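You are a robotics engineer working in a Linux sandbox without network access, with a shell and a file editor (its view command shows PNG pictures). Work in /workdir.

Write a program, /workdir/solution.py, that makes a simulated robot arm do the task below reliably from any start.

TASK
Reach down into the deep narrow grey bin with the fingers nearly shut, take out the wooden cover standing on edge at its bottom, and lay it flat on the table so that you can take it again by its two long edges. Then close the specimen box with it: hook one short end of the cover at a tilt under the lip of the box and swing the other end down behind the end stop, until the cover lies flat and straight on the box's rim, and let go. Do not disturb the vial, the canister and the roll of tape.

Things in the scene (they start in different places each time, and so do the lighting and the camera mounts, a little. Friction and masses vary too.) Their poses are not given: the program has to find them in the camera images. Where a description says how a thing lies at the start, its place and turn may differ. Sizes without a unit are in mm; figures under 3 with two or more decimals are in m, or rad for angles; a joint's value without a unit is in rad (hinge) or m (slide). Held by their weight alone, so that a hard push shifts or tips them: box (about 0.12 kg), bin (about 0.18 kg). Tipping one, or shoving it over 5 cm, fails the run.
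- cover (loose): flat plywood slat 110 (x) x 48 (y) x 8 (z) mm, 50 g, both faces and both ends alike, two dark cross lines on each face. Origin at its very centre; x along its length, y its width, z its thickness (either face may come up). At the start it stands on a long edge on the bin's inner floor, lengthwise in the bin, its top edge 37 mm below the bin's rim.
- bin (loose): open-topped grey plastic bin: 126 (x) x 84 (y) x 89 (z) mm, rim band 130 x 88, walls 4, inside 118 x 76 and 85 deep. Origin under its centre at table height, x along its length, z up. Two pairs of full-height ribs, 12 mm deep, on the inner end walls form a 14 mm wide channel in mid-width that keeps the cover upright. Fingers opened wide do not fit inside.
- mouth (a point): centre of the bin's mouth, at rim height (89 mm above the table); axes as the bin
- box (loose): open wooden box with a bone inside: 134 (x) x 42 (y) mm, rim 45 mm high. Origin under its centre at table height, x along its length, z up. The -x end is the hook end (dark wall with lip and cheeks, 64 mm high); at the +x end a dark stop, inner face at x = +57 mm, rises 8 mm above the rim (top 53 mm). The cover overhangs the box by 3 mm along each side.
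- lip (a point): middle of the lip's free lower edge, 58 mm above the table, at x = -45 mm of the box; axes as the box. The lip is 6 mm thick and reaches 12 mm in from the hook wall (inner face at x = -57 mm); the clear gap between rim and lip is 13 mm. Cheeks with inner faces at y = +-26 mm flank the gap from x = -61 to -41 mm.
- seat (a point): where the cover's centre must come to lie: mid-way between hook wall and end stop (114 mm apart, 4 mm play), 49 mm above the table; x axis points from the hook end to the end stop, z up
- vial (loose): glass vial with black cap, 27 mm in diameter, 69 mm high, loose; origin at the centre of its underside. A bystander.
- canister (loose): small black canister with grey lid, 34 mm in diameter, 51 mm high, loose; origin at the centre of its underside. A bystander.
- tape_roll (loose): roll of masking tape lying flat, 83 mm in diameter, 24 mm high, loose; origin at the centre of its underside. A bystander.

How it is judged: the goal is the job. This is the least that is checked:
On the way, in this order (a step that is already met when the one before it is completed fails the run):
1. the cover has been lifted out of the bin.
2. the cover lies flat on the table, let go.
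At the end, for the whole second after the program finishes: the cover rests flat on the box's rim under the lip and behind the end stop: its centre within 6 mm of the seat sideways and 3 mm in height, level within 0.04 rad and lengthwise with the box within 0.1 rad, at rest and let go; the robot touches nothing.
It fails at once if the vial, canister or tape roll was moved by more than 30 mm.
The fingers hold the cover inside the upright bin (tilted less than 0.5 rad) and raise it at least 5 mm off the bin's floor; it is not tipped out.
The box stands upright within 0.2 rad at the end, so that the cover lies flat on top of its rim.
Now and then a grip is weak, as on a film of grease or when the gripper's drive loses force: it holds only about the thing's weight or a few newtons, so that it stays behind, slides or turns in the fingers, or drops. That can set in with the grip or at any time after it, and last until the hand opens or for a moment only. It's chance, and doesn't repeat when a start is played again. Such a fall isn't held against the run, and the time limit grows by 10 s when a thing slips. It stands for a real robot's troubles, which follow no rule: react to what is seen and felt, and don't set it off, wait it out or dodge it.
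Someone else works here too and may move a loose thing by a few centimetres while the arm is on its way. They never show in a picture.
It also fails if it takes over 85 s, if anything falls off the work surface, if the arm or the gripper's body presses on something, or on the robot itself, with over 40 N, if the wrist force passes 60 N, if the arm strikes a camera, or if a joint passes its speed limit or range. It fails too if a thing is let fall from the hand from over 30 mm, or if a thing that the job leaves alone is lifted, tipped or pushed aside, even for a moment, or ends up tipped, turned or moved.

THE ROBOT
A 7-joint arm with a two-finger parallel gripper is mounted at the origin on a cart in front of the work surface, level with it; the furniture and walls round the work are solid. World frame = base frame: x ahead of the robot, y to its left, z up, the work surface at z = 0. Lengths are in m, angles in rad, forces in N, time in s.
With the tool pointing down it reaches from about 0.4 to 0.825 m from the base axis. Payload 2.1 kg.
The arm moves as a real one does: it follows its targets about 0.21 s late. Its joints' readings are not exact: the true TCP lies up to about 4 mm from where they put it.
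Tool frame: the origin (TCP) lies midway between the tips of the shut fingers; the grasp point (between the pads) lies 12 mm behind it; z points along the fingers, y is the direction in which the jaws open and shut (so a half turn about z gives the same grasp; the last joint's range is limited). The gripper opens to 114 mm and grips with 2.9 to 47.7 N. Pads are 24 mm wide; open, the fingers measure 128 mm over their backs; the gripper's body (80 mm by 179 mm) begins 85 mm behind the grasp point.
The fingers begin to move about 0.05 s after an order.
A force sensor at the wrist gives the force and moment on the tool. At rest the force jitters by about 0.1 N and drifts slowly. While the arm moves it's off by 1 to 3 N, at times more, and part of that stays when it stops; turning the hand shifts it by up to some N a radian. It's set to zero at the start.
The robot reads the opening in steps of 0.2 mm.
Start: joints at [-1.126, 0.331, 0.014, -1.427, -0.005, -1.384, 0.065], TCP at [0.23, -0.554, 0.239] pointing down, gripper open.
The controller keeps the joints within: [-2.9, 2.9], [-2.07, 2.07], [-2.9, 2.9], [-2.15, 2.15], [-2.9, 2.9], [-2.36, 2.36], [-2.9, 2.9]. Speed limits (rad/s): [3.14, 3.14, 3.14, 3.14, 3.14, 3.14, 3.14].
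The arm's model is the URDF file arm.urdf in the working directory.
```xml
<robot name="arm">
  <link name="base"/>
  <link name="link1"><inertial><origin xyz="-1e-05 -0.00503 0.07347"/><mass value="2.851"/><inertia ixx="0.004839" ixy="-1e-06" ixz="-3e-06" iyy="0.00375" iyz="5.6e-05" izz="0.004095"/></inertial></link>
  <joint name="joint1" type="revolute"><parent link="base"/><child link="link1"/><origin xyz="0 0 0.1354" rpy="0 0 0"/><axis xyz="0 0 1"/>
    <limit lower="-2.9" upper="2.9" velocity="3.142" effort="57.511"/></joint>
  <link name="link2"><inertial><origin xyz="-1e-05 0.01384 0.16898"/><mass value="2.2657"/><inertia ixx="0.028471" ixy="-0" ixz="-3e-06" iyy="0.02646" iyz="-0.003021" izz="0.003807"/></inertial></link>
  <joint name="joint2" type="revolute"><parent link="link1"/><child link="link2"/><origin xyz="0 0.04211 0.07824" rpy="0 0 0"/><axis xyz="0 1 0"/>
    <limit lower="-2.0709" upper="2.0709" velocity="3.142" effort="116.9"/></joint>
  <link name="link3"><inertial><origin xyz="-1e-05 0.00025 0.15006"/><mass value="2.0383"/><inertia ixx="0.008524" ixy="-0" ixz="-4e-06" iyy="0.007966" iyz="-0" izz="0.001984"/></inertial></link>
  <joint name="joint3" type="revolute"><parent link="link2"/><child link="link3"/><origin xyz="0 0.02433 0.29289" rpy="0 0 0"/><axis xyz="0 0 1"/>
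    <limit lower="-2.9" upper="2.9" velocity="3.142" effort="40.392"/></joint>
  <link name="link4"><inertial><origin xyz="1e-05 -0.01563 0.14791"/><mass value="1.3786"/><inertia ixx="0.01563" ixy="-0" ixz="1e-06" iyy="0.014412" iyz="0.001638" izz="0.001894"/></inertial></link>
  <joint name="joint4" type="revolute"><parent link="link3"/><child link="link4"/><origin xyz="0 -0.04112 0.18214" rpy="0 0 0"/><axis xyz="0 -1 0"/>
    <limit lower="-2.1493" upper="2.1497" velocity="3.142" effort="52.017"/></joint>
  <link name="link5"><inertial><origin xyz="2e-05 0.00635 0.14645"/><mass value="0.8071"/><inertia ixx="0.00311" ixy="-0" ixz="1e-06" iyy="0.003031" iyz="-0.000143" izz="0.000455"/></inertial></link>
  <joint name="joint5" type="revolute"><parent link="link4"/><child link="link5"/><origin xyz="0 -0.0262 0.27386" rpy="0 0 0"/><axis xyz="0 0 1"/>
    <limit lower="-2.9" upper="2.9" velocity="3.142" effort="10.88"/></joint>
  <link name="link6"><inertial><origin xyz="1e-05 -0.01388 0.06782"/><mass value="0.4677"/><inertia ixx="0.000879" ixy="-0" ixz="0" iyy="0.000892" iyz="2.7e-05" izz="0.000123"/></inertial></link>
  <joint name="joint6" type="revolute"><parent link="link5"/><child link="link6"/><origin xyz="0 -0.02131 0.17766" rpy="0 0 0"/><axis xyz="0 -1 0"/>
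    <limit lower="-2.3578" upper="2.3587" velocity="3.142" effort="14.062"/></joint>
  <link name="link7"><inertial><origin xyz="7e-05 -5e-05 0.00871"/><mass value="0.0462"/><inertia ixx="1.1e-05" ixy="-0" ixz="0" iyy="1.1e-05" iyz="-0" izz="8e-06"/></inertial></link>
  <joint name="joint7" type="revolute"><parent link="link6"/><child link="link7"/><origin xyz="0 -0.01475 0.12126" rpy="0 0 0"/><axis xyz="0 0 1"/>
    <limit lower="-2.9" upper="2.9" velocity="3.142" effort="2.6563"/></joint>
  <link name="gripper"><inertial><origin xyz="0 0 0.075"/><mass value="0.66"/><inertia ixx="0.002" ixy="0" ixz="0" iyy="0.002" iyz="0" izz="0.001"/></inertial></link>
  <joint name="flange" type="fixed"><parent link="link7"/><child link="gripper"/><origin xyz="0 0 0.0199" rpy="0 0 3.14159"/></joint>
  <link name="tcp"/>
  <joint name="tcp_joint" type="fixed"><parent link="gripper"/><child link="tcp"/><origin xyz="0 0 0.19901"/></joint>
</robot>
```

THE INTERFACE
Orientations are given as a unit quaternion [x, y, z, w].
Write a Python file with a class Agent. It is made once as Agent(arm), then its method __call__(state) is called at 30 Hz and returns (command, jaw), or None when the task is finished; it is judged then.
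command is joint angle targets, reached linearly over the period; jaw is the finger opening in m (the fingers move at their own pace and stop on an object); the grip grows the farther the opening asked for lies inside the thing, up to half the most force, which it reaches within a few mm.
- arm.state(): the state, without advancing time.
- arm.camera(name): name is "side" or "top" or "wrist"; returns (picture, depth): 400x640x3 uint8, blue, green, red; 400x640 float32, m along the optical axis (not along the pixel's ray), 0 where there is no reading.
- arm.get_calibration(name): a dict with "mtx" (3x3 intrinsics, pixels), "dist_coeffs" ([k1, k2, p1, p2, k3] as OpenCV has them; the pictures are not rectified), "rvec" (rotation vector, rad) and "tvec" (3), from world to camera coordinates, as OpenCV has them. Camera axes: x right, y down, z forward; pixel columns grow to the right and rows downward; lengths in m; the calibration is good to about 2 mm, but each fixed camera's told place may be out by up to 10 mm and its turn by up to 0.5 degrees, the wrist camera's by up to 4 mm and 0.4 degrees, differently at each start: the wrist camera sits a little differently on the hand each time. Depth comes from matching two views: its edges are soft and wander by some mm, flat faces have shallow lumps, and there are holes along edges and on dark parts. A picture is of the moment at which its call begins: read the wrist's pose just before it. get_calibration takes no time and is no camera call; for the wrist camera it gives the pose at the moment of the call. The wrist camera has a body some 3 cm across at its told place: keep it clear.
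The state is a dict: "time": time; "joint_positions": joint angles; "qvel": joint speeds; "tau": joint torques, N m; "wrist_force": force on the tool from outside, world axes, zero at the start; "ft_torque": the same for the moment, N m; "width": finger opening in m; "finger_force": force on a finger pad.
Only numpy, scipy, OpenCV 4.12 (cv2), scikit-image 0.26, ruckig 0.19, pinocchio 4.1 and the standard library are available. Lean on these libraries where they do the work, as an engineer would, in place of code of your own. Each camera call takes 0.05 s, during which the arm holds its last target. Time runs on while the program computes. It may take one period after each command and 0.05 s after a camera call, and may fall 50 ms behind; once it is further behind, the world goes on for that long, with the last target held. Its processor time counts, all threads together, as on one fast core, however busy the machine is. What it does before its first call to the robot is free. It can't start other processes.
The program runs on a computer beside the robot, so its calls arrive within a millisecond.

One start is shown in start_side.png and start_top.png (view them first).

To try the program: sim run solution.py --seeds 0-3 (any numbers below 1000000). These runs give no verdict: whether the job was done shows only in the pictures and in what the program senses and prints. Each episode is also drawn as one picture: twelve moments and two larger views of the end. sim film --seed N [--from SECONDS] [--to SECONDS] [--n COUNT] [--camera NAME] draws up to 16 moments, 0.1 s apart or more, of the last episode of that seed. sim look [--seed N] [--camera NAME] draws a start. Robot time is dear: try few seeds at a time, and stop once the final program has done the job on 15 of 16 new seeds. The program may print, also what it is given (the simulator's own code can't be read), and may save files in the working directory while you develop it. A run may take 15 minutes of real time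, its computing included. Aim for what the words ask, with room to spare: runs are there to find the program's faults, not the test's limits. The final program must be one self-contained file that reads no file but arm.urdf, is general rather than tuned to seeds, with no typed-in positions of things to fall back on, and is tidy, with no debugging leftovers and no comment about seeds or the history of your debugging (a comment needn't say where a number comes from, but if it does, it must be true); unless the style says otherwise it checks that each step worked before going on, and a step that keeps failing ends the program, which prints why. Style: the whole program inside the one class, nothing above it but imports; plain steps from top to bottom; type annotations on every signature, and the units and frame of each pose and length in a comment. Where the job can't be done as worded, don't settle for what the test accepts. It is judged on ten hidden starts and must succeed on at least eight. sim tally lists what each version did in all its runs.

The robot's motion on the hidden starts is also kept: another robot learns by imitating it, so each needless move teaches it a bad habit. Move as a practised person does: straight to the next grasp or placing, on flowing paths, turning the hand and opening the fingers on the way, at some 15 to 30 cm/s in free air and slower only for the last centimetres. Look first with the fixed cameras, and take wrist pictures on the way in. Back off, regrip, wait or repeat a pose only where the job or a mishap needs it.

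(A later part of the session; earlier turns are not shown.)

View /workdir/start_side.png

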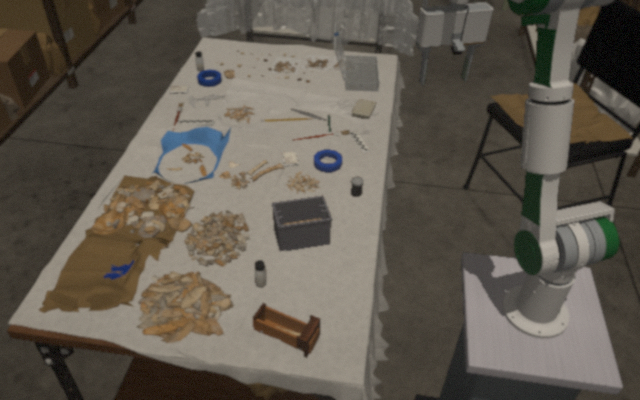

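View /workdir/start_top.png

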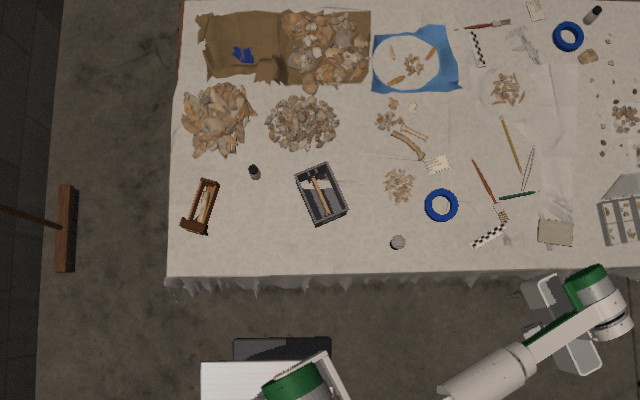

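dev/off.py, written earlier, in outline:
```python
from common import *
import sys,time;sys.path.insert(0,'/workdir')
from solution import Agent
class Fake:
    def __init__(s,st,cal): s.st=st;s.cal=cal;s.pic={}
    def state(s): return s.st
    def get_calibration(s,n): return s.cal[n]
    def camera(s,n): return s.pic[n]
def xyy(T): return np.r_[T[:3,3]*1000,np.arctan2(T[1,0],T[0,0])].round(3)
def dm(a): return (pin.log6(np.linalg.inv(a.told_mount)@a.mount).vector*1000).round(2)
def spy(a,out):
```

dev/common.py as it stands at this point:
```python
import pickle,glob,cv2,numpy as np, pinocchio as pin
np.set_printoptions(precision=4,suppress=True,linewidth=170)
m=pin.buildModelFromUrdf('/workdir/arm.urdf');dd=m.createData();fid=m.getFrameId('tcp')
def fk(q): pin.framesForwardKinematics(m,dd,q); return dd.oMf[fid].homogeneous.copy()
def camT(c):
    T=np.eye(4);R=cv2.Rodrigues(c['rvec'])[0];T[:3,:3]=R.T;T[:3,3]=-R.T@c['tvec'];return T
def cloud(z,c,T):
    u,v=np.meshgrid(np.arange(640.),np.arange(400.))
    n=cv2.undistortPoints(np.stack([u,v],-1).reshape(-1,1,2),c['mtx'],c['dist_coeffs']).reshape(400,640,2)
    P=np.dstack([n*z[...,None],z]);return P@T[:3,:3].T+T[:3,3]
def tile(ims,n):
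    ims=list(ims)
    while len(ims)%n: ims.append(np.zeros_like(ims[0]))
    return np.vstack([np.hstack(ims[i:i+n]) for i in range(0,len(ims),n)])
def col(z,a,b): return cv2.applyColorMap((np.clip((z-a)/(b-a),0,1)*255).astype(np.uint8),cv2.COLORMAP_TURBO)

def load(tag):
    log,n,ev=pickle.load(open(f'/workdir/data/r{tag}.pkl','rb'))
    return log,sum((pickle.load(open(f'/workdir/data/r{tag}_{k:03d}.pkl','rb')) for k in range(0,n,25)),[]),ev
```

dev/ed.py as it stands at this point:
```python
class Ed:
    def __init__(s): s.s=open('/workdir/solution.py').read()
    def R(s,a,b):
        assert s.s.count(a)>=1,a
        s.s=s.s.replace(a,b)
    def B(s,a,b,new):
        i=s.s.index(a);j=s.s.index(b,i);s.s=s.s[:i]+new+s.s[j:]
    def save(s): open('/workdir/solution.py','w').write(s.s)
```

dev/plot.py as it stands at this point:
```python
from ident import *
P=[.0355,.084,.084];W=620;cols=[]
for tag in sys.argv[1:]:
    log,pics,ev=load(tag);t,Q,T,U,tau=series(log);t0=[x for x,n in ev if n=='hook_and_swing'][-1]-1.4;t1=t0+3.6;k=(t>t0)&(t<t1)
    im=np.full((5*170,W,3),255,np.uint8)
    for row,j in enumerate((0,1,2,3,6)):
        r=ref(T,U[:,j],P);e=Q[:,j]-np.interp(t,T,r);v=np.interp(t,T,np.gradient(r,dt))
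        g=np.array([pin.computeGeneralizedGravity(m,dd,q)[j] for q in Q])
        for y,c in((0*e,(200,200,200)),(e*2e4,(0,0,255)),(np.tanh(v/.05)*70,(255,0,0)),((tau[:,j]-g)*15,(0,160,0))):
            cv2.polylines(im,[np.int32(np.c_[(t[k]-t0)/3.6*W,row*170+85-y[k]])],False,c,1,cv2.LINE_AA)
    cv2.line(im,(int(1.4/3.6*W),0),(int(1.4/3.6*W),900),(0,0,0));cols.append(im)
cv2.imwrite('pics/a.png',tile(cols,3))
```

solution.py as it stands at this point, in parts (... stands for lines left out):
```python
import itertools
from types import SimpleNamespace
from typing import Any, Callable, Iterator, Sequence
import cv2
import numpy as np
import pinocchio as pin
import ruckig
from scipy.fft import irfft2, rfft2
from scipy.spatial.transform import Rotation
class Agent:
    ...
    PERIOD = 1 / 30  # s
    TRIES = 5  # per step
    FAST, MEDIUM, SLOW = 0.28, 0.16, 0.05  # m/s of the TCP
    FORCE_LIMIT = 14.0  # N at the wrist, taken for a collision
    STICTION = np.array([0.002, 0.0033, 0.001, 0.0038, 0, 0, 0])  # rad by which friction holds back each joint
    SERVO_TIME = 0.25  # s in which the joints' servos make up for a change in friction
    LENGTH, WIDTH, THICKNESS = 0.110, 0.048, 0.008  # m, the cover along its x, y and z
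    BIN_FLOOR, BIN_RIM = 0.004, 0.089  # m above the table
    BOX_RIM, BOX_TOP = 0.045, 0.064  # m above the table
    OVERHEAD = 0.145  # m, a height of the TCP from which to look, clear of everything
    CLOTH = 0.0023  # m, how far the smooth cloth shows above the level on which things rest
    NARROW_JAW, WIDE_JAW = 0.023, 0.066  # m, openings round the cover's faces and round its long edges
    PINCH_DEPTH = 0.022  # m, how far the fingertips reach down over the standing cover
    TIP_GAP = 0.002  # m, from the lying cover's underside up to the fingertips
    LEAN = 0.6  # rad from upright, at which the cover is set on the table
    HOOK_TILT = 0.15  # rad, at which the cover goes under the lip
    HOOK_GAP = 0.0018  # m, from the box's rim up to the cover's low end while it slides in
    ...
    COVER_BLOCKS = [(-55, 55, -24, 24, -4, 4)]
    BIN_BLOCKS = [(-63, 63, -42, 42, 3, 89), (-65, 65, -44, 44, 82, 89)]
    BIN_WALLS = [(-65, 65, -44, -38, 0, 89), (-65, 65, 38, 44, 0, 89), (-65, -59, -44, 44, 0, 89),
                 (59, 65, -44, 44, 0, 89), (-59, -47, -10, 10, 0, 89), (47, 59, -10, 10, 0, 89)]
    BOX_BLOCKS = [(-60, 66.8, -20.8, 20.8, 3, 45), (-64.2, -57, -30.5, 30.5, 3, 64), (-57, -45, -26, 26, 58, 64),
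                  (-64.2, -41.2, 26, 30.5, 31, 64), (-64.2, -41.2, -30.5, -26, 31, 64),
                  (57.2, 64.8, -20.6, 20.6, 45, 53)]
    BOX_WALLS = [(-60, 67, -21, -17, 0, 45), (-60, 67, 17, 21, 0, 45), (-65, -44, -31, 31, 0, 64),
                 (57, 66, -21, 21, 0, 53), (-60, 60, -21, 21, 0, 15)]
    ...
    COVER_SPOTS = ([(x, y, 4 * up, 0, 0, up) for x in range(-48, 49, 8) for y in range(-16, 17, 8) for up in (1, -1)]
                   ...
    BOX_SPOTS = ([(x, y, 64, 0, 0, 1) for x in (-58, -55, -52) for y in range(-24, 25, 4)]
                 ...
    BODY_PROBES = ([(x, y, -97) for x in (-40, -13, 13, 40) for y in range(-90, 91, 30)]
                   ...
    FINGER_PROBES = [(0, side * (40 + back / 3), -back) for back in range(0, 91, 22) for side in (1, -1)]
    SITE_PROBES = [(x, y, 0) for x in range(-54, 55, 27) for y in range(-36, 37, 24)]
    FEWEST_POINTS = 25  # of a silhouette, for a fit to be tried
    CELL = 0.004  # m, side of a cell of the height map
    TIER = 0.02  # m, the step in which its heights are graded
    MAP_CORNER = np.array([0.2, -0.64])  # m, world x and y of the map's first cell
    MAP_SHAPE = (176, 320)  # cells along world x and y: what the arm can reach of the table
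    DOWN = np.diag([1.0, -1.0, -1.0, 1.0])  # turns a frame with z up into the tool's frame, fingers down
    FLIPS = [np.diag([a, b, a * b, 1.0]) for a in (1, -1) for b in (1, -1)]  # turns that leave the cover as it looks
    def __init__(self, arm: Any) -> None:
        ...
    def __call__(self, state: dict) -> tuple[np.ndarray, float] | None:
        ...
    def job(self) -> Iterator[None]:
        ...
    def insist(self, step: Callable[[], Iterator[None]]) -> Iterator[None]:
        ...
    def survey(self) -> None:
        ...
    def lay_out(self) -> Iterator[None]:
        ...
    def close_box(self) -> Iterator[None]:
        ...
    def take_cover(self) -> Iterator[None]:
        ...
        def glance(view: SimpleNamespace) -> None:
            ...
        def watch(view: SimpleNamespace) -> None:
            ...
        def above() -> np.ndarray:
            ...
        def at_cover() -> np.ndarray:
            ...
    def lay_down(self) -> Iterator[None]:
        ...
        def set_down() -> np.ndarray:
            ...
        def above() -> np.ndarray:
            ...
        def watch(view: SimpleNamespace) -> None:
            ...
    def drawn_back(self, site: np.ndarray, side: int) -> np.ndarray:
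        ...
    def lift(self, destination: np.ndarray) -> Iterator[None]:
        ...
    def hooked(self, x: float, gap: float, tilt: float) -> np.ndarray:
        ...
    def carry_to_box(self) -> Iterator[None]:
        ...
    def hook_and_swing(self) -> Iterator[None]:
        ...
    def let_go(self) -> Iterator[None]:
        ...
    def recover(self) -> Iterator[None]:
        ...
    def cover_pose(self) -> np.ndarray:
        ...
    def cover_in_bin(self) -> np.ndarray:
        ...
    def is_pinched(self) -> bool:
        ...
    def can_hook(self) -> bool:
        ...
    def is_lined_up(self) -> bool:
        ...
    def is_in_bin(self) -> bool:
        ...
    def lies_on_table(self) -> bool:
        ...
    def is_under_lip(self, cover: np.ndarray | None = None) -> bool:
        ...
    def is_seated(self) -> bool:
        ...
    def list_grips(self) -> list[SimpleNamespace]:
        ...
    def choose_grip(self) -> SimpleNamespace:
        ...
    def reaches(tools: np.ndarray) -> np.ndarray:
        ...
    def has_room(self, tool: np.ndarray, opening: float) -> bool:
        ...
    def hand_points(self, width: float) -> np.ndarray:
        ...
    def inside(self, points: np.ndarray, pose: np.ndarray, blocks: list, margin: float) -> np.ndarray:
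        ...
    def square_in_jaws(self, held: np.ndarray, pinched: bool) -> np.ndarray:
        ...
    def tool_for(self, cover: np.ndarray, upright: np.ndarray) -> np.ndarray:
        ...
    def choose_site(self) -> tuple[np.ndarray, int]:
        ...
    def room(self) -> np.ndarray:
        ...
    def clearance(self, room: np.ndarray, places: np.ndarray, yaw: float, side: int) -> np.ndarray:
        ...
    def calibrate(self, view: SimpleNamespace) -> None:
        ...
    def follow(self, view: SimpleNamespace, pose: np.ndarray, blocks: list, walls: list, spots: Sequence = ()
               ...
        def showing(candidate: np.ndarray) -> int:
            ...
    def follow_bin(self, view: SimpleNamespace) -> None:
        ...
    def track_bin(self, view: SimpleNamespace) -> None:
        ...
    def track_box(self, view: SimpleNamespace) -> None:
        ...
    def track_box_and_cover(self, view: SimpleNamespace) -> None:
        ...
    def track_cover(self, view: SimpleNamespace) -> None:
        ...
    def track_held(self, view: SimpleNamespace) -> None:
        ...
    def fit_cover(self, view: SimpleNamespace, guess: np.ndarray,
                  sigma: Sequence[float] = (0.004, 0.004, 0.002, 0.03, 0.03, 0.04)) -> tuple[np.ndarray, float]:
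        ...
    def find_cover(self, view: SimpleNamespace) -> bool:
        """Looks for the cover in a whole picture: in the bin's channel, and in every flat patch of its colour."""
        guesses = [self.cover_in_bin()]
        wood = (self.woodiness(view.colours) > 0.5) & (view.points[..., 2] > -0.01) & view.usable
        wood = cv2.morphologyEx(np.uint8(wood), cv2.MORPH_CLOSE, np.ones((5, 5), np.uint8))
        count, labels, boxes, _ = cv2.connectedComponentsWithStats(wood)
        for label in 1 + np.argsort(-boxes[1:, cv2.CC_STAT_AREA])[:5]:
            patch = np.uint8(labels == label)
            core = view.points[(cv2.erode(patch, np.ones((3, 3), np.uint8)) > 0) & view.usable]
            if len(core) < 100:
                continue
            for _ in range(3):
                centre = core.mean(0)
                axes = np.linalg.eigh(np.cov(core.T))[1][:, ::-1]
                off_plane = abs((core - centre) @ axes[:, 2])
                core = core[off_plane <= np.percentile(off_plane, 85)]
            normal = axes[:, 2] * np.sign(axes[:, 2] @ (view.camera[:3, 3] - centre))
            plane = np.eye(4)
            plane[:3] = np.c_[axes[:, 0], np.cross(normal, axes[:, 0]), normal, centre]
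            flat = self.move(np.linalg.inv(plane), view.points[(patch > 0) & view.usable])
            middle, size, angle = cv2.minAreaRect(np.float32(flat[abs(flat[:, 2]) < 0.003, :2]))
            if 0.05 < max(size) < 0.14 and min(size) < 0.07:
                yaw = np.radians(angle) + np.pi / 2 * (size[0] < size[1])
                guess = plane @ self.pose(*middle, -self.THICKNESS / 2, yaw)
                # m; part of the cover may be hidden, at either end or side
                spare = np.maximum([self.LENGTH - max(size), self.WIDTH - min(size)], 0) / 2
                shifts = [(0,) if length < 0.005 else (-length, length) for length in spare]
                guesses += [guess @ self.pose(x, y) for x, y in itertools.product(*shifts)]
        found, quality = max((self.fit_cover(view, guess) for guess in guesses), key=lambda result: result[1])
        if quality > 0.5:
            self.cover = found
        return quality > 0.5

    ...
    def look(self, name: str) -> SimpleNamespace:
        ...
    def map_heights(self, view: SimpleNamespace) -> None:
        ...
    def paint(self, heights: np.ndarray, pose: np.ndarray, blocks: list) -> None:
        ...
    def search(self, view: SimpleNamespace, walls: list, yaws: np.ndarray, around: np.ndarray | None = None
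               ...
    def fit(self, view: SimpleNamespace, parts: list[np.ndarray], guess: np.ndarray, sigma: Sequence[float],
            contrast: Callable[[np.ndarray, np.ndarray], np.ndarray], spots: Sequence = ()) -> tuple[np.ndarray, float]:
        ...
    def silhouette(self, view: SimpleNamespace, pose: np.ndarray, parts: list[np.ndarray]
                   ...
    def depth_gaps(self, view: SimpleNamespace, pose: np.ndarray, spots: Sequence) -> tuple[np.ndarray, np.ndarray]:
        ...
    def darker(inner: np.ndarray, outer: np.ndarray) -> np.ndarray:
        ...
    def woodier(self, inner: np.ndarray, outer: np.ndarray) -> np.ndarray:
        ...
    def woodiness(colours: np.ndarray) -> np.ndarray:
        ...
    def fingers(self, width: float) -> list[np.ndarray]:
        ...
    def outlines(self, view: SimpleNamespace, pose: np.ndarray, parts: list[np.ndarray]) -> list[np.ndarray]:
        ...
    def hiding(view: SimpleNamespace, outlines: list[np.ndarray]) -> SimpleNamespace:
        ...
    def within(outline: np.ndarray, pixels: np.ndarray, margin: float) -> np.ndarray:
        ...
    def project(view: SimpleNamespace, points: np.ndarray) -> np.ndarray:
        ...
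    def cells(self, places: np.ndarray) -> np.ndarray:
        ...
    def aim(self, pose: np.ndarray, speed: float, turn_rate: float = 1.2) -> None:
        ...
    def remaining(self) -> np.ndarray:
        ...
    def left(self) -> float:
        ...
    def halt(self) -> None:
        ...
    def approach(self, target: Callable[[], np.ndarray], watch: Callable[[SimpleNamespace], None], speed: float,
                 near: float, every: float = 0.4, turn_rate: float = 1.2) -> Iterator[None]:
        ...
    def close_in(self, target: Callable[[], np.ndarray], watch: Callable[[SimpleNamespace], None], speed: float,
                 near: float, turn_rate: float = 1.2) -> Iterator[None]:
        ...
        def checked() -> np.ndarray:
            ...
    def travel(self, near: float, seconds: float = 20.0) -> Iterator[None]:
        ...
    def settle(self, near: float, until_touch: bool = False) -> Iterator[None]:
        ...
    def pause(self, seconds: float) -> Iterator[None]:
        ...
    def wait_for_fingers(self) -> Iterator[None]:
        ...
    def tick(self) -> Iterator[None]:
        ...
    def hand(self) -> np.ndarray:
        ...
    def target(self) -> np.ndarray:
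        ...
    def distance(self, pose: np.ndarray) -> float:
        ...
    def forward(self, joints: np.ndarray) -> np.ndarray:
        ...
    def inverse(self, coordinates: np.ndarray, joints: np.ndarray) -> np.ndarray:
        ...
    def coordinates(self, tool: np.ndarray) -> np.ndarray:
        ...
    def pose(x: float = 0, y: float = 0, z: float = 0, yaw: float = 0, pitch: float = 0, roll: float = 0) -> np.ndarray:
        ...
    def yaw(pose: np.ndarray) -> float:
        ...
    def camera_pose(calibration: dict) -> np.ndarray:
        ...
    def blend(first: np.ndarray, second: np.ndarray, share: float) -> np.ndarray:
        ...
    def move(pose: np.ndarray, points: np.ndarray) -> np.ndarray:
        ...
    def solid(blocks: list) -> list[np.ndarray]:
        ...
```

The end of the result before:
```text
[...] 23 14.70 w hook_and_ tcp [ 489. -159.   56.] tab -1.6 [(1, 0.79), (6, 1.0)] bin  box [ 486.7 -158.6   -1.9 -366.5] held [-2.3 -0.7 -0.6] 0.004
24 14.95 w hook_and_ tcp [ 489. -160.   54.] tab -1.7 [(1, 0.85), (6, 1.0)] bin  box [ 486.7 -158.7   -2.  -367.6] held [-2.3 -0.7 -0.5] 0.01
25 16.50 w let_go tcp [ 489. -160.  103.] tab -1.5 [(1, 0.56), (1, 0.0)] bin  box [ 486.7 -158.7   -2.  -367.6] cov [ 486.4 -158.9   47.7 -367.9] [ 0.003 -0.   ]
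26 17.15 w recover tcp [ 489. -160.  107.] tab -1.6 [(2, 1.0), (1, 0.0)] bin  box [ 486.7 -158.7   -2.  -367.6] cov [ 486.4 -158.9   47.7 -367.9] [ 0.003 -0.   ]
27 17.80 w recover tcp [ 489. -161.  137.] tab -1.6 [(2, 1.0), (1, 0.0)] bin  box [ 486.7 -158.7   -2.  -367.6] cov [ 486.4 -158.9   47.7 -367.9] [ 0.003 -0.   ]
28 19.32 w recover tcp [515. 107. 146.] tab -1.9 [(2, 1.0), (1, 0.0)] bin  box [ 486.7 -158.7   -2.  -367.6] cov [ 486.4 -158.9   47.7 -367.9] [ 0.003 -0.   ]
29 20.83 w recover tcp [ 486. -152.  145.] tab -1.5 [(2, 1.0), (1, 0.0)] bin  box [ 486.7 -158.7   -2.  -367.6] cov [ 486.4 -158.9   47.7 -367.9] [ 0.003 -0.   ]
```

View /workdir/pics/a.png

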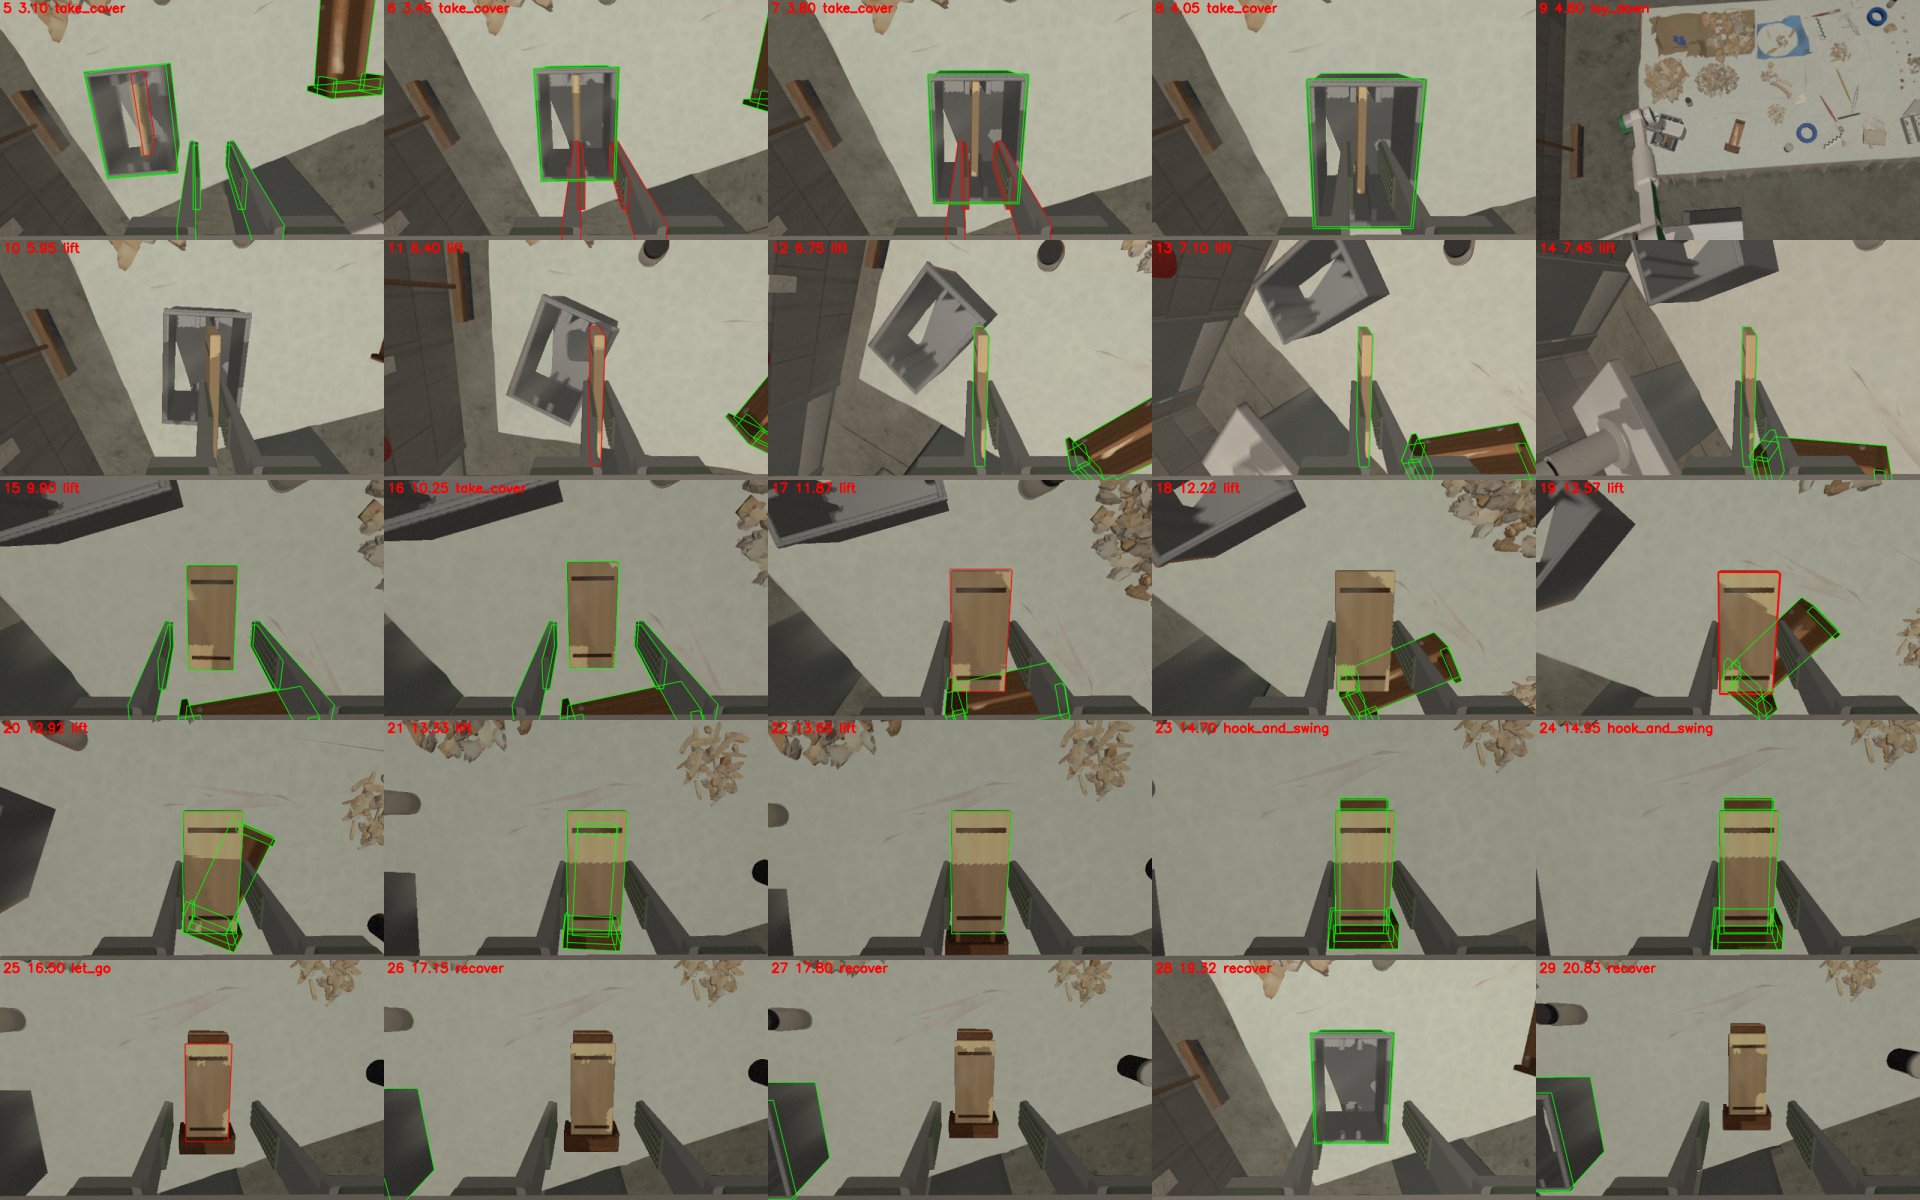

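```bash
cd /workdir && ls data | grep -E '^r[0-9]{5}.pkl'; cat > dev/colours.py <<'E'
from off import *
out={}
for f in sorted(glob.glob('data/r?????.pkl')):
    tag=f[6:11]
    try: log,pics,ev=load(tag)
    except Exception as e: print(tag,e);continue
    w=[p for p in pics if p['n']=='wrist'];arm=Fake(w[0]['s'],{'wrist':w[0]['c']});a=Agent(arm);D={k:[] for k in('cover','box','cloth','bin','finger')}
    for p in w:
        arm.st=a.state=p['s'];arm.cal['wrist']=p['c'];arm.pic['wrist']=(p['im'],p['z']);a.mount=p['mount'];A=p['after'];a.held=A['held'];a.jaw=p['s']['width'];v=a.look('wrist')
        raw=cv2.GaussianBlur(np.float32(cv2.remap(p['im'],*a.rectifiers['wrist'][0],1)),(3,3),.6)
        cov=A['cover'] if A['held'] is None else v.hand@A['held']
        def mask(os):
            m=np.zeros((400,640),np.uint8)
            for o in os: cv2.fillConvexPoly(m,np.int32(np.clip(o,-3000,3000)),1)
            return m
        def front(T): return (np.linalg.inv(v.camera)@T)[2,3]>.12
        er=lambda m,k=7:cv2.erode(m,np.ones((k,k),np.uint8))>0;di=lambda m:cv2.dilate(m,np.ones((11,11),np.uint8))>0
        F=mask(v.blockers);C=mask(a.outlines(v,cov,a.solid(a.COVER_BLOCKS)))*front(cov);B=mask(a.outlines(v,A['box'],a.solid(a.BOX_BLOCKS)))*front(A['box']);N=mask(a.outlines(v,A['bin'],a.solid(a.BIN_BLOCKS)))*front(A['bin'])
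        ok=v.depth>.1;okc=any(len(x[0])==1 and x[2]>.38 for x in p['fits']);okb=any(len(x[0])==6 and x[2]>.8 for x in p['fits'])
        P=cv2.resize(v.points[...,2],(640,400),interpolation=0)
        inb=cov[2,3]<.09 and np.linalg.norm((cov-A['bin'])[:2,3])<.06
        M=dict(cover=er(C)&~di(F)&okc&(not inb),box=er(B)&~er(B,19)&~di(C)&~di(F)&okb,bin=er(N)&~di(C)&~di(F)&any(len(x[0])==2 and x[2]>.8 for x in p['fits']),finger=er(F)&~di(C),cloth=(abs(P)<.008)&~di(C)&~di(B)&~di(N)&~di(F))
        for k,m in M.items():
            m=m&ok
            if m.sum()>50:
                i=np.random.default_rng(0).integers(0,m.sum(),200);D[k].append(np.c_[v.image[m][i],raw[m][i]])
    out[tag]={k:np.vstack(x) for k,x in D.items() if x}
pickle.dump(out,open('data/colours.pkl','wb'))
E
python3 dev/colours.py; cat > dev/colplot.py <<'E'
from common import *
out=pickle.load(open('data/colours.pkl','rb'))
cols=dict(cloth=(160,160,160),bin=(255,0,0),finger=(0,160,0),box=(0,0,200),cover=(0,200,255))
rows=[]
for tag,D in out.items():
    ims=[np.full((200,300,3),255,np.uint8) for _ in range(2)]
    for k,c in cols.items():
        if k not in D: continue
        X=D[k][:,:3]+1e-3;b,g,r=X.T
        for im,(x,y) in zip(ims,((((r-b)/(r+.02)+.2)*250,200-((g-b)/np.maximum(r-b,.01))*200),((np.log(r/g)+.2)*250,200-np.log(g/.03)*50))):
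            if im is ims[0]: s=(r-b)/(r+.02)>.05;x,y=x[s],y[s]
            im[np.clip(y,0,199).astype(int),np.clip(x,0,299).astype(int)]=c
    cv2.line(ims[0],(0,100),(300,100),0);cv2.line(ims[0],(80,0),(80,200),0);cv2.putText(ims[0],tag,(5,15),0,.5,0);cv2.line(ims[1],(50,0),(50,200),0);cv2.line(ims[1],(150,0),(150,200),0)
    rows.append(np.hstack([cv2.copyMakeBorder(i,1,1,1,1,0) for i in ims]))
cv2.imwrite('pics/a.png',tile(rows,3))
E
python3 dev/colplot.py
```

View /workdir/pics/a.png

```text
r00485.pkl
r12377.pkl
r33801.pkl
r38386.pkl
r55919.pkl
r68668.pkl
r73915.pkl
r84294.pkl
r85368.pkl
r85919.pkl
r86173.pkl
r88082.pkl
r93463.pkl
```

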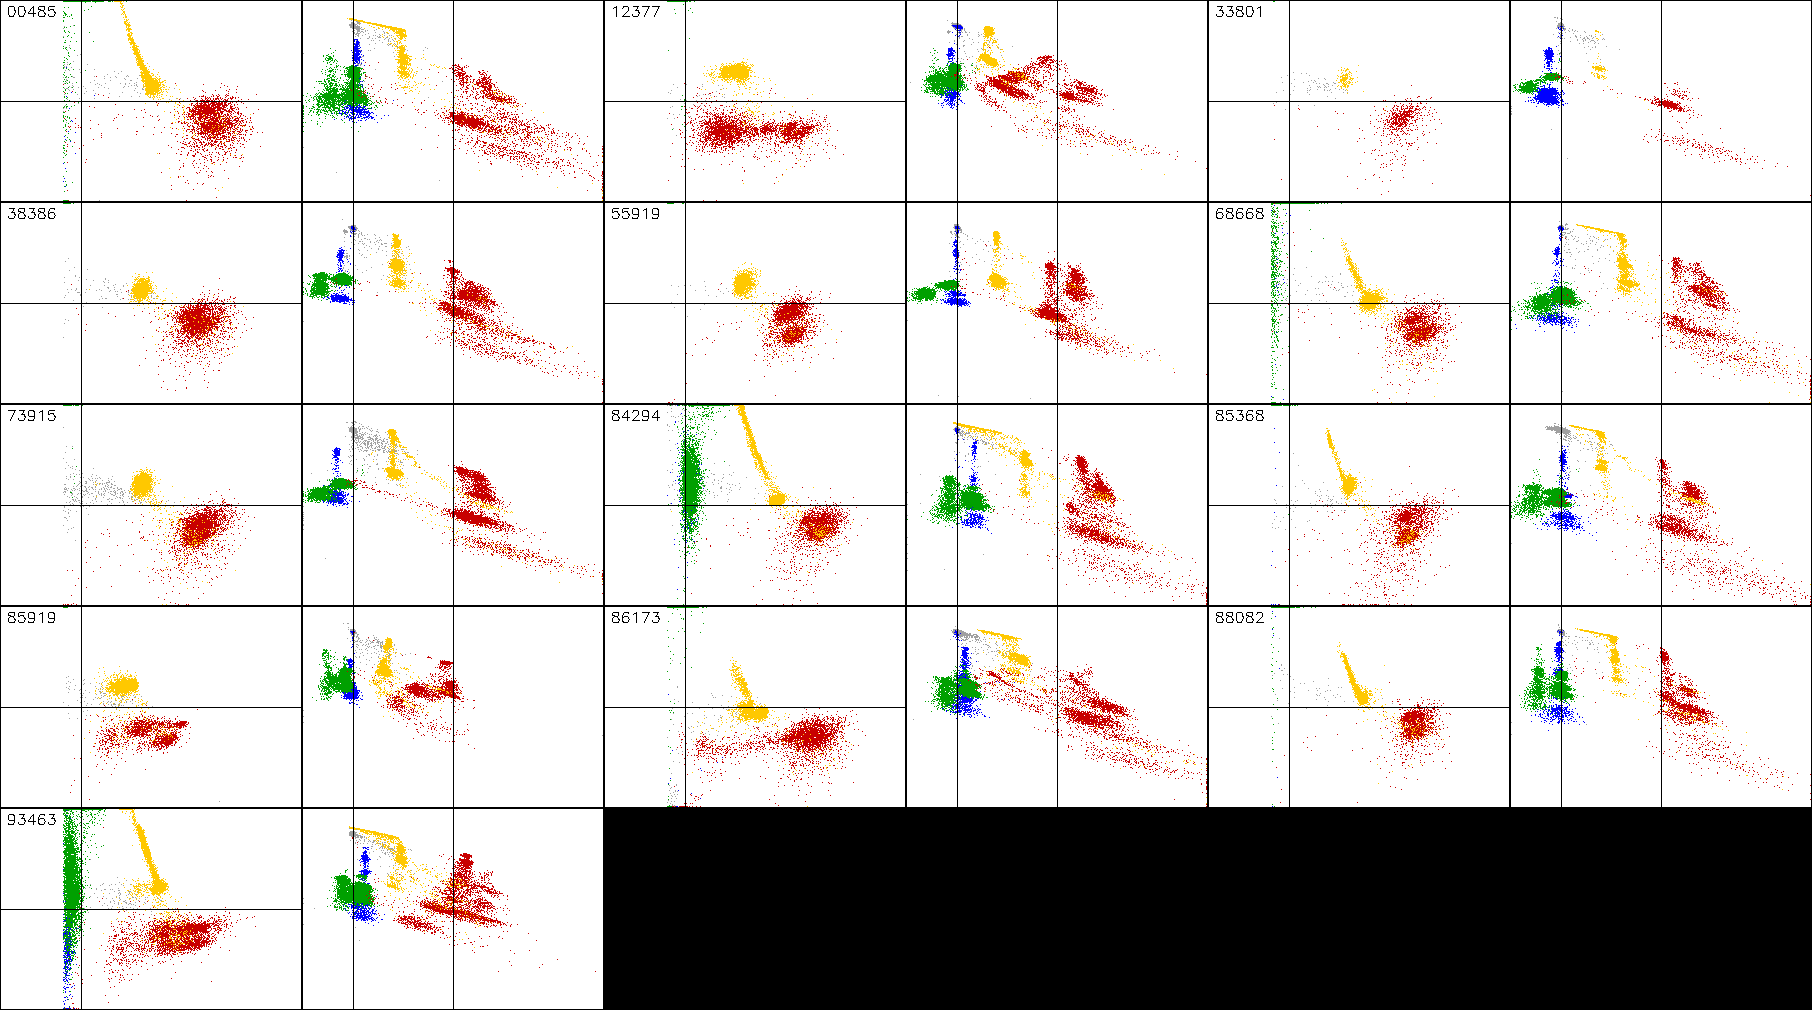

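```bash
cd /workdir && cat > dev/colfit.py <<'E'
from common import *
from scipy.optimize import minimize
out=pickle.load(open('data/colours.pkl','rb'))
def feats(X,kind):
    b,g,r=(X[:,:3]+.01).T
    y=np.clip((g-b)/np.maximum(r-b,.01),0,.75);w=(r-b)/(r+.02);one=np.ones(len(b))
    return dict(y=np.c_[y,one],yw=np.c_[y,w,one],yg=np.c_[y,g,one],ywg=np.c_[y,w,g,one],ywl=np.c_[y,w,np.log(g),one],lin=np.c_[b,g,r,one],logs=np.c_[np.log(b),np.log(g),np.log(r),one])[kind]
S={}
for t,D in out.items():
    if 'cover' not in D or 'box' not in D: continue
    c=D['cover'];c=c[c[:,1]>.55*np.percentile(c[:,1],25)];x=D['box'];x=x[(x[:,2]-x[:,0])/(x[:,2]+.02)>.12];S[t]=(c,x)
    print(t,'cover g',np.percentile(c[:,1],[10,50,90]).round(2),'y',np.percentile(feats(c,'y')[:,0],[15,50]).round(2),'w',np.percentile(feats(c,'yw')[:,1],[50,85]).round(2),'| box g',np.percentile(x[:,1],[50,90,98]).round(2),'y',np.percentile(feats(x,'y')[:,0],[50,85]).round(2))
for kind in 'y yw yg ywg ywl lin logs'.split():
    def fit(tags):
        F=[(feats(S[t][0],kind),feats(S[t][1],kind)) for t in tags]
        sig=lambda z:1/(1+np.exp(-np.clip(z,-30,30)))
        L=lambda p:sum(-np.log(.03+.97*sig(c@p)).mean()-np.log(.03+.97*sig(-x@p)).mean() for c,x in F)/len(F)+2e-5*(p[:-1]**2).sum()
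        return minimize(L,np.zeros(F[0][0].shape[1])).x
    p=fit(S);print(kind,p.round(1))
    o=[]
    for t in S:
        q=fit([u for u in S if u!=t]);o.append((np.percentile(feats(S[t][0],kind)@q,15),np.percentile(feats(S[t][1],kind)@q,90)))
    print('   cover15',np.array(o)[:,0].round(1));print('   box90  ',np.array(o)[:,1].round(1))
E
OPENBLAS_NUM_THREADS=1 python3 dev/colfit.py
```

```text
00485 cover g [0.44 0.89 1.03] y [0.56 0.58] w [0.39 0.41] | box g [0.15 0.32 0.4 ] y [0.4  0.47]
12377 cover g [0.47 0.65 0.94] y [0.62 0.64] w [0.32 0.35] | box g [0.3  0.39 0.51] y [0.35 0.39]
33801 cover g [0.36 0.43 0.88] y [0.58 0.61] w [0.34 0.36] | box g [0.2  0.23 0.28] y [0.41 0.45]
38386 cover g [0.35 0.49 0.75] y [0.55 0.57] w [0.36 0.37] | box g [0.21 0.32 0.43] y [0.41 0.46]
55919 cover g [0.32 0.36 0.84] y [0.57 0.6 ] w [0.35 0.36] | box g [0.21 0.42 0.47] y [0.42 0.46]
68668 cover g [0.32 0.48 0.95] y [0.49 0.51] w [0.43 0.45] | box g [0.21 0.41 0.51] y [0.36 0.43]
73915 cover g [0.42 0.62 0.96] y [0.58 0.6 ] w [0.35 0.37] | box g [0.2  0.41 0.45] y [0.37 0.43]
84294 cover g [0.5  0.6  1.11] y [0.52 0.54] w [0.47 0.49] | box g [0.25 0.46 0.55] y [0.38 0.43]
85368 cover g [0.45 0.89 0.99] y [0.58 0.6 ] w [0.35 0.36] | box g [0.17 0.33 0.5 ] y [0.37 0.46]
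85919 cover g [0.42 0.51 0.83] y [0.58 0.61] w [0.31 0.33] | box g [0.3  0.42 0.54] y [0.37 0.41]
86173 cover g [0.52 0.59 0.96] y [0.46 0.48] w [0.39 0.42] | box g [0.19 0.36 0.44] y [0.34 0.39]
88082 cover g [0.54 0.89 0.99] y [0.54 0.56] w [0.4  0.41] | box g [0.23 0.56 0.65] y [0.42 0.46]
93463 cover g [0.57 0.65 1.06] y [0.6  0.62] w [0.42 0.44] | box g [0.24 0.56 0.64] y [0.38 0.41]
y [ 44.6 -21.5]
   cover15 [ 3.6  6.5  4.5  2.9  4.2  0.2  4.5  1.6  4.5  4.6 -1.8  2.5  5.2]
   box90   [ 0.  -3.6 -0.9 -0.6 -0.1 -2.1 -1.7 -1.9 -0.5 -2.8 -4.3 -0.6 -2.7]
yw [ 42.1 -15.5 -12.8]
   cover15 [ 4.6  8.8  6.5  4.7  6.1  0.9  6.2  1.3  6.2  7.5 -0.5  3.4  5.8]
   box90   [-2.   0.8 -2.1 -1.9 -0.8 -3.9 -3.4 -4.1 -2.1 -0.4 -5.1 -2.6 -2.6]
yg [ 39.3  11.4 -23.5]
   cover15 [ 4.4  7.1  4.1  3.2  3.  -0.2  4.6  2.9  5.3  4.8  0.2  4.7  7.1]
   box90   [-1.8 -3.7 -2.9 -1.9 -1.1 -3.  -2.7 -1.6 -2.  -2.2 -5.3  1.  -0.6]
ywg [ 35.3 -12.7  11.  -15.3]
   cover15 [ 4.9  8.5  5.6  4.5  4.4 -0.1  5.7  2.4  6.3  6.9  1.2  5.1  7.1]
   box90   [-3.5 -0.2 -3.9 -3.  -1.8 -4.8 -3.8 -3.7 -3.3 -1.2 -5.5 -0.3 -2. ]
ywl [ 35.3 -12.4   4.7  -6.6]
   cover15 [ 5.1  8.7  5.8  4.6  4.5 -0.1  5.9  2.5  6.5  7.1  1.2  5.1  7. ]
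   box90   [-4.3 -0.2 -4.5 -3.3 -1.8 -5.3 -3.7 -3.4 -4.  -1.2 -5.5 -0.3 -2.1]
lin [  5.9  45.5 -27.1  -5.5]
   cover15 [ 2.6  4.4  1.5  2.1  0.3 -1.   2.2  1.4  3.   3.2  2.5  3.9  4.5]
   box90   [-3.7  2.1 -3.4 -2.8 -1.5 -3.9 -2.6 -3.7 -3.2  0.3 -1.8 -0.5 -1.4]
logs [ -8.   39.7 -26.8   9.3]
   cover15 [ 3.2  5.   2.8  2.6  1.7 -0.6  3.1  2.   3.7  3.7  1.6  3.6  4.8]
   box90   [-3.9  1.6 -4.4 -3.2 -1.5 -4.9 -3.1 -2.7 -3.6 -0.4 -3.9  0.3 -1.3]
```

```bash
cd /workdir && cp solution.py dev/v10.py && python3 - <<'E'
import sys;sys.path.insert(0,'dev')
from ed import Ed
e=Ed()
e.B('''        """1 for plywood, which''','''    def fingers(''','''        """1 for plywood, which is warmer than the cloth, and yellower, paler and brighter than the box, else 0."""
        blue, green, red = colours[..., 0], colours[..., 1], colours[..., 2]
        warmth = (red - blue) / (red + 0.02)
        yellowness = (green - blue) / np.maximum(red - blue, 0.01)
        unlike_box = yellowness - 0.36 * warmth + 0.31 * green
        return np.clip((warmth - 0.08) / 0.08, 0, 1) * np.clip((unlike_box - 0.34) / 0.1, 0, 1)

''')
e.save()
E
cat > dev/colev.py <<'E'
from off import *
import v10
for f in sorted(glob.glob('data/r?????.pkl')):
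    tag=f[6:11];log,pics,ev=load(tag)
    w=[p for p in pics if p['n']=='wrist'];arm=Fake(w[0]['s'],{'wrist':w[0]['c']});a=Agent(arm);Q={};dev=[];F={}
    for p in w:
        A=p['after']
        if not any(len(x[0])==1 and x[2]>.19 for x in p['fits']) or (tag=='86173' and p['s']['time']>19 and p['s']['time']<20): continue
        arm.st=a.state=p['s'];arm.cal['wrist']=p['c'];arm.pic['wrist']=(p['im'],p['z']);a.mount=p['mount'];a.held=A['held'];a.jaw=p['s']['width'];a.bin,a.box=A['bin'],A['box'];v=a.look('wrist')
        cov=A['cover'] if A['held'] is None else v.hand@A['held'];im=v.image.copy();R={}
        sig=(.003,.002,.002,.005,.01,.01)
        for name,wood,gain in(('old',v10.Agent.woodiness,1),('new',Agent.woodiness,1),('g-3%',Agent.woodiness,.97),('g+4%',Agent.woodiness,1.04)):
            a.woodiness=wood;v.image=im*np.float32([1,gain,1]);v.colours=v.image[::2,::2];R[name]=a.fit_cover(v,cov,sig);Q.setdefault(name,[]).append(R[name][1])
            if A['held'] is None and abs(cov[2,2])>.95:
                a.cover=np.eye(4);F.setdefault(name,[]).append(a.find_cover(v) and np.linalg.norm((a.cover-cov)[:3,3])<.003)
        if min(R['old'][1],R['new'][1])>.6: dev.append(np.linalg.norm((R['old'][0]-R['new'][0])[:3,3])*1000)
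    print(tag,*[f"{k} {np.percentile(q,15):.2f}/{np.median(q):.2f} find {sum(F.get(k,[]))}/{len(F.get(k,[]))} |" for k,q in Q.items()],'max diff mm',np.max(dev).round(2))
E
OPENBLAS_NUM_THREADS=1 python3 dev/colev.py
```

```text
00485 old 0.96/0.98 find 3/3 | new 0.96/0.99 find 3/3 | g-3% 0.96/0.98 find 3/3 | g+4% 0.94/0.99 find 3/3 | max diff mm 0.11
12377 old 0.95/1.00 find 6/6 | new 0.92/1.00 find 5/6 | g-3% 0.98/1.00 find 6/6 | g+4% 0.76/0.99 find 6/6 | max diff mm 0.85
33801 old 0.88/0.91 find 0/0 | new 0.87/0.91 find 0/0 | g-3% 0.87/0.91 find 0/0 | g+4% 0.87/0.92 find 0/0 | max diff mm 0.05
38386 old 0.96/0.99 find 3/3 | new 0.95/0.99 find 3/3 | g-3% 0.95/0.97 find 3/3 | g+4% 0.92/1.00 find 3/3 | max diff mm 0.23
55919 old 0.95/1.00 find 6/6 | new 0.94/1.00 find 6/6 | g-3% 0.95/1.00 find 6/6 | g+4% 0.92/0.98 find 6/6 | max diff mm 0.43
68668 old 0.77/0.95 find 3/3 | new 0.88/0.98 find 3/3 | g-3% 0.82/0.96 find 3/3 | g+4% 0.90/0.98 find 3/3 | max diff mm 2.95
73915 old 0.97/1.00 find 6/6 | new 0.97/1.00 find 6/6 | g-3% 0.97/1.00 find 6/6 | g+4% 0.98/1.00 find 6/6 | max diff mm 0.12
84294 old 0.82/0.97 find 8/8 | new 0.80/0.93 find 8/8 | g-3% 0.80/0.96 find 8/8 | g+4% 0.80/0.93 find 8/8 | max diff mm 0.45
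85368 old 0.79/0.94 find 5/5 | new 0.79/0.95 find 5/5 | g-3% 0.79/0.93 find 5/5 | g+4% 0.79/0.92 find 5/5 | max diff mm 0.19
85919 old 0.97/0.99 find 3/3 | new 0.97/1.00 find 2/3 | g-3% 0.99/0.99 find 3/3 | g+4% 0.84/1.00 find 2/3 | max diff mm 0.16
86173 old 0.31/0.58 find 0/3 | new 0.96/0.99 find 3/3 | g-3% 0.86/0.97 find 3/3 | g+4% 0.94/0.99 find 3/3 | max diff mm 1.49
88082 old 0.94/0.98 find 3/3 | new 0.94/0.98 find 3/3 | g-3% 0.95/0.97 find 3/3 | g+4% 0.91/0.99 find 3/3 | max diff mm 2.17
93463 old 0.96/1.00 find 14/14 | new 0.92/1.00 find 14/14 | g-3% 0.95/1.00 find 14/14 | g+4% 0.90/1.00 find 12/14 | max diff mm 1.56
```

```bash
cd /workdir && python3 - <<'E'
import sys;sys.path.insert(0,'dev')
from ed import Ed
e=Ed()
e.R("(self.woodiness(view.colours) > 0.5)","(self.woodiness(view.colours) > 0.8)")
e.R('''"""Looks for the cover in a whole picture: in the bin's channel, and in every flat patch of its colour."""
        guesses = [self.cover_in_bin()]''','''"""Looks for the cover in a picture: where it last was, in the bin's channel, and in patches of its colour."""
        guesses = [self.cover, self.cover_in_bin()]''')
e.save()
E
cat >> dev/colev.py <<'E'
E
sed -i "s/        if min(R\['old'\]\[1\],R\['new'\]\[1\])>.6: dev.append/        d=(np.linalg.inv(R['old'][0])@R['new'][0])[:3,3]*1000\n        if np.linalg.norm(d)>.8 and R['old'][1]>.6: print('    ',round(p['s']['time'],1),p['phase'],'pinched' if A['held'] is not None and a.is_pinched() else '',d.round(1),round(R['old'][1],2),round(R['new'][1],2))\n&/" dev/colev.py; OPENBLAS_NUM_THREADS=1 python3 dev/colev.py
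```

```text
00485 old 0.96/0.98 find 3/3 | new 0.96/0.99 find 3/3 | g-3% 0.96/0.98 find 3/3 | g+4% 0.94/0.99 find 3/3 | max diff mm 0.11
     15.2 hook_and_swing  [ 0.9 -0.  -0. ] 0.98 0.92
12377 old 0.95/1.00 find 6/6 | new 0.92/1.00 find 5/6 | g-3% 0.98/1.00 find 6/6 | g+4% 0.76/0.99 find 5/6 | max diff mm 0.85
33801 old 0.88/0.91 find 0/0 | new 0.87/0.91 find 0/0 | g-3% 0.87/0.91 find 0/0 | g+4% 0.87/0.92 find 0/0 | max diff mm 0.05
38386 old 0.96/0.99 find 3/3 | new 0.95/0.99 find 3/3 | g-3% 0.95/0.97 find 3/3 | g+4% 0.92/1.00 find 3/3 | max diff mm 0.23
55919 old 0.95/1.00 find 6/6 | new 0.94/1.00 find 6/6 | g-3% 0.95/1.00 find 6/6 | g+4% 0.92/0.98 find 6/6 | max diff mm 0.43
     3.0 take_cover  [-1.1  0.1  0.1] 0.67 0.76
     3.5 take_cover  [ 2.5 -0.3 -0.1] 0.83 0.88
     4.2 take_cover  [ 2.9 -0.2  0.1] 0.97 1.0
     12.4 lift  [ 1.3 -0.1 -0.2] 0.88 0.96
     12.7 lift  [ 1.3 -0.1 -0.2] 0.77 1.0
     13.0 lift  [ 1.1 -0.  -0. ] 0.75 0.96
68668 old 0.77/0.95 find 1/3 | new 0.88/0.98 find 3/3 | g-3% 0.82/0.96 find 3/3 | g+4% 0.90/0.98 find 3/3 | max diff mm 2.95
73915 old 0.97/1.00 find 6/6 | new 0.97/1.00 find 6/6 | g-3% 0.97/1.00 find 6/6 | g+4% 0.98/1.00 find 6/6 | max diff mm 0.12
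84294 old 0.82/0.97 find 8/8 | new 0.80/0.93 find 8/8 | g-3% 0.80/0.96 find 8/8 | g+4% 0.80/0.93 find 8/8 | max diff mm 0.45
85368 old 0.79/0.94 find 5/5 | new 0.79/0.95 find 5/5 | g-3% 0.79/0.93 find 5/5 | g+4% 0.79/0.92 find 5/5 | max diff mm 0.19
85919 old 0.97/0.99 find 3/3 | new 0.97/1.00 find 3/3 | g-3% 0.99/0.99 find 3/3 | g+4% 0.84/1.00 find 2/3 | max diff mm 0.16
     12.9 lift  [ 1.4 -0.2 -0.2] 0.63 0.99
     13.3 lift  [ 1.5 -0.2 -0.2] 0.62 1.0
     13.7 lift  [ 1.5 -0.2 -0. ] 0.67 1.0
86173 old 0.31/0.58 find 0/3 | new 0.96/0.99 find 3/3 | g-3% 0.86/0.97 find 3/3 | g+4% 0.94/0.99 find 3/3 | max diff mm 1.49
     15.0 recover  [ 2.2 -0.  -0. ] 1.0 0.96
88082 old 0.94/0.98 find 3/3 | new 0.94/0.98 find 3/3 | g-3% 0.95/0.97 find 3/3 | g+4% 0.91/0.99 find 3/3 | max diff mm 2.17
     24.6 hook_and_swing  [ 1.6 -0.   0. ] 0.96 0.87
93463 old 0.96/1.00 find 14/14 | new 0.92/1.00 find 14/14 | g-3% 0.95/1.00 find 14/14 | g+4% 0.90/1.00 find 12/14 | max diff mm 1.56
```

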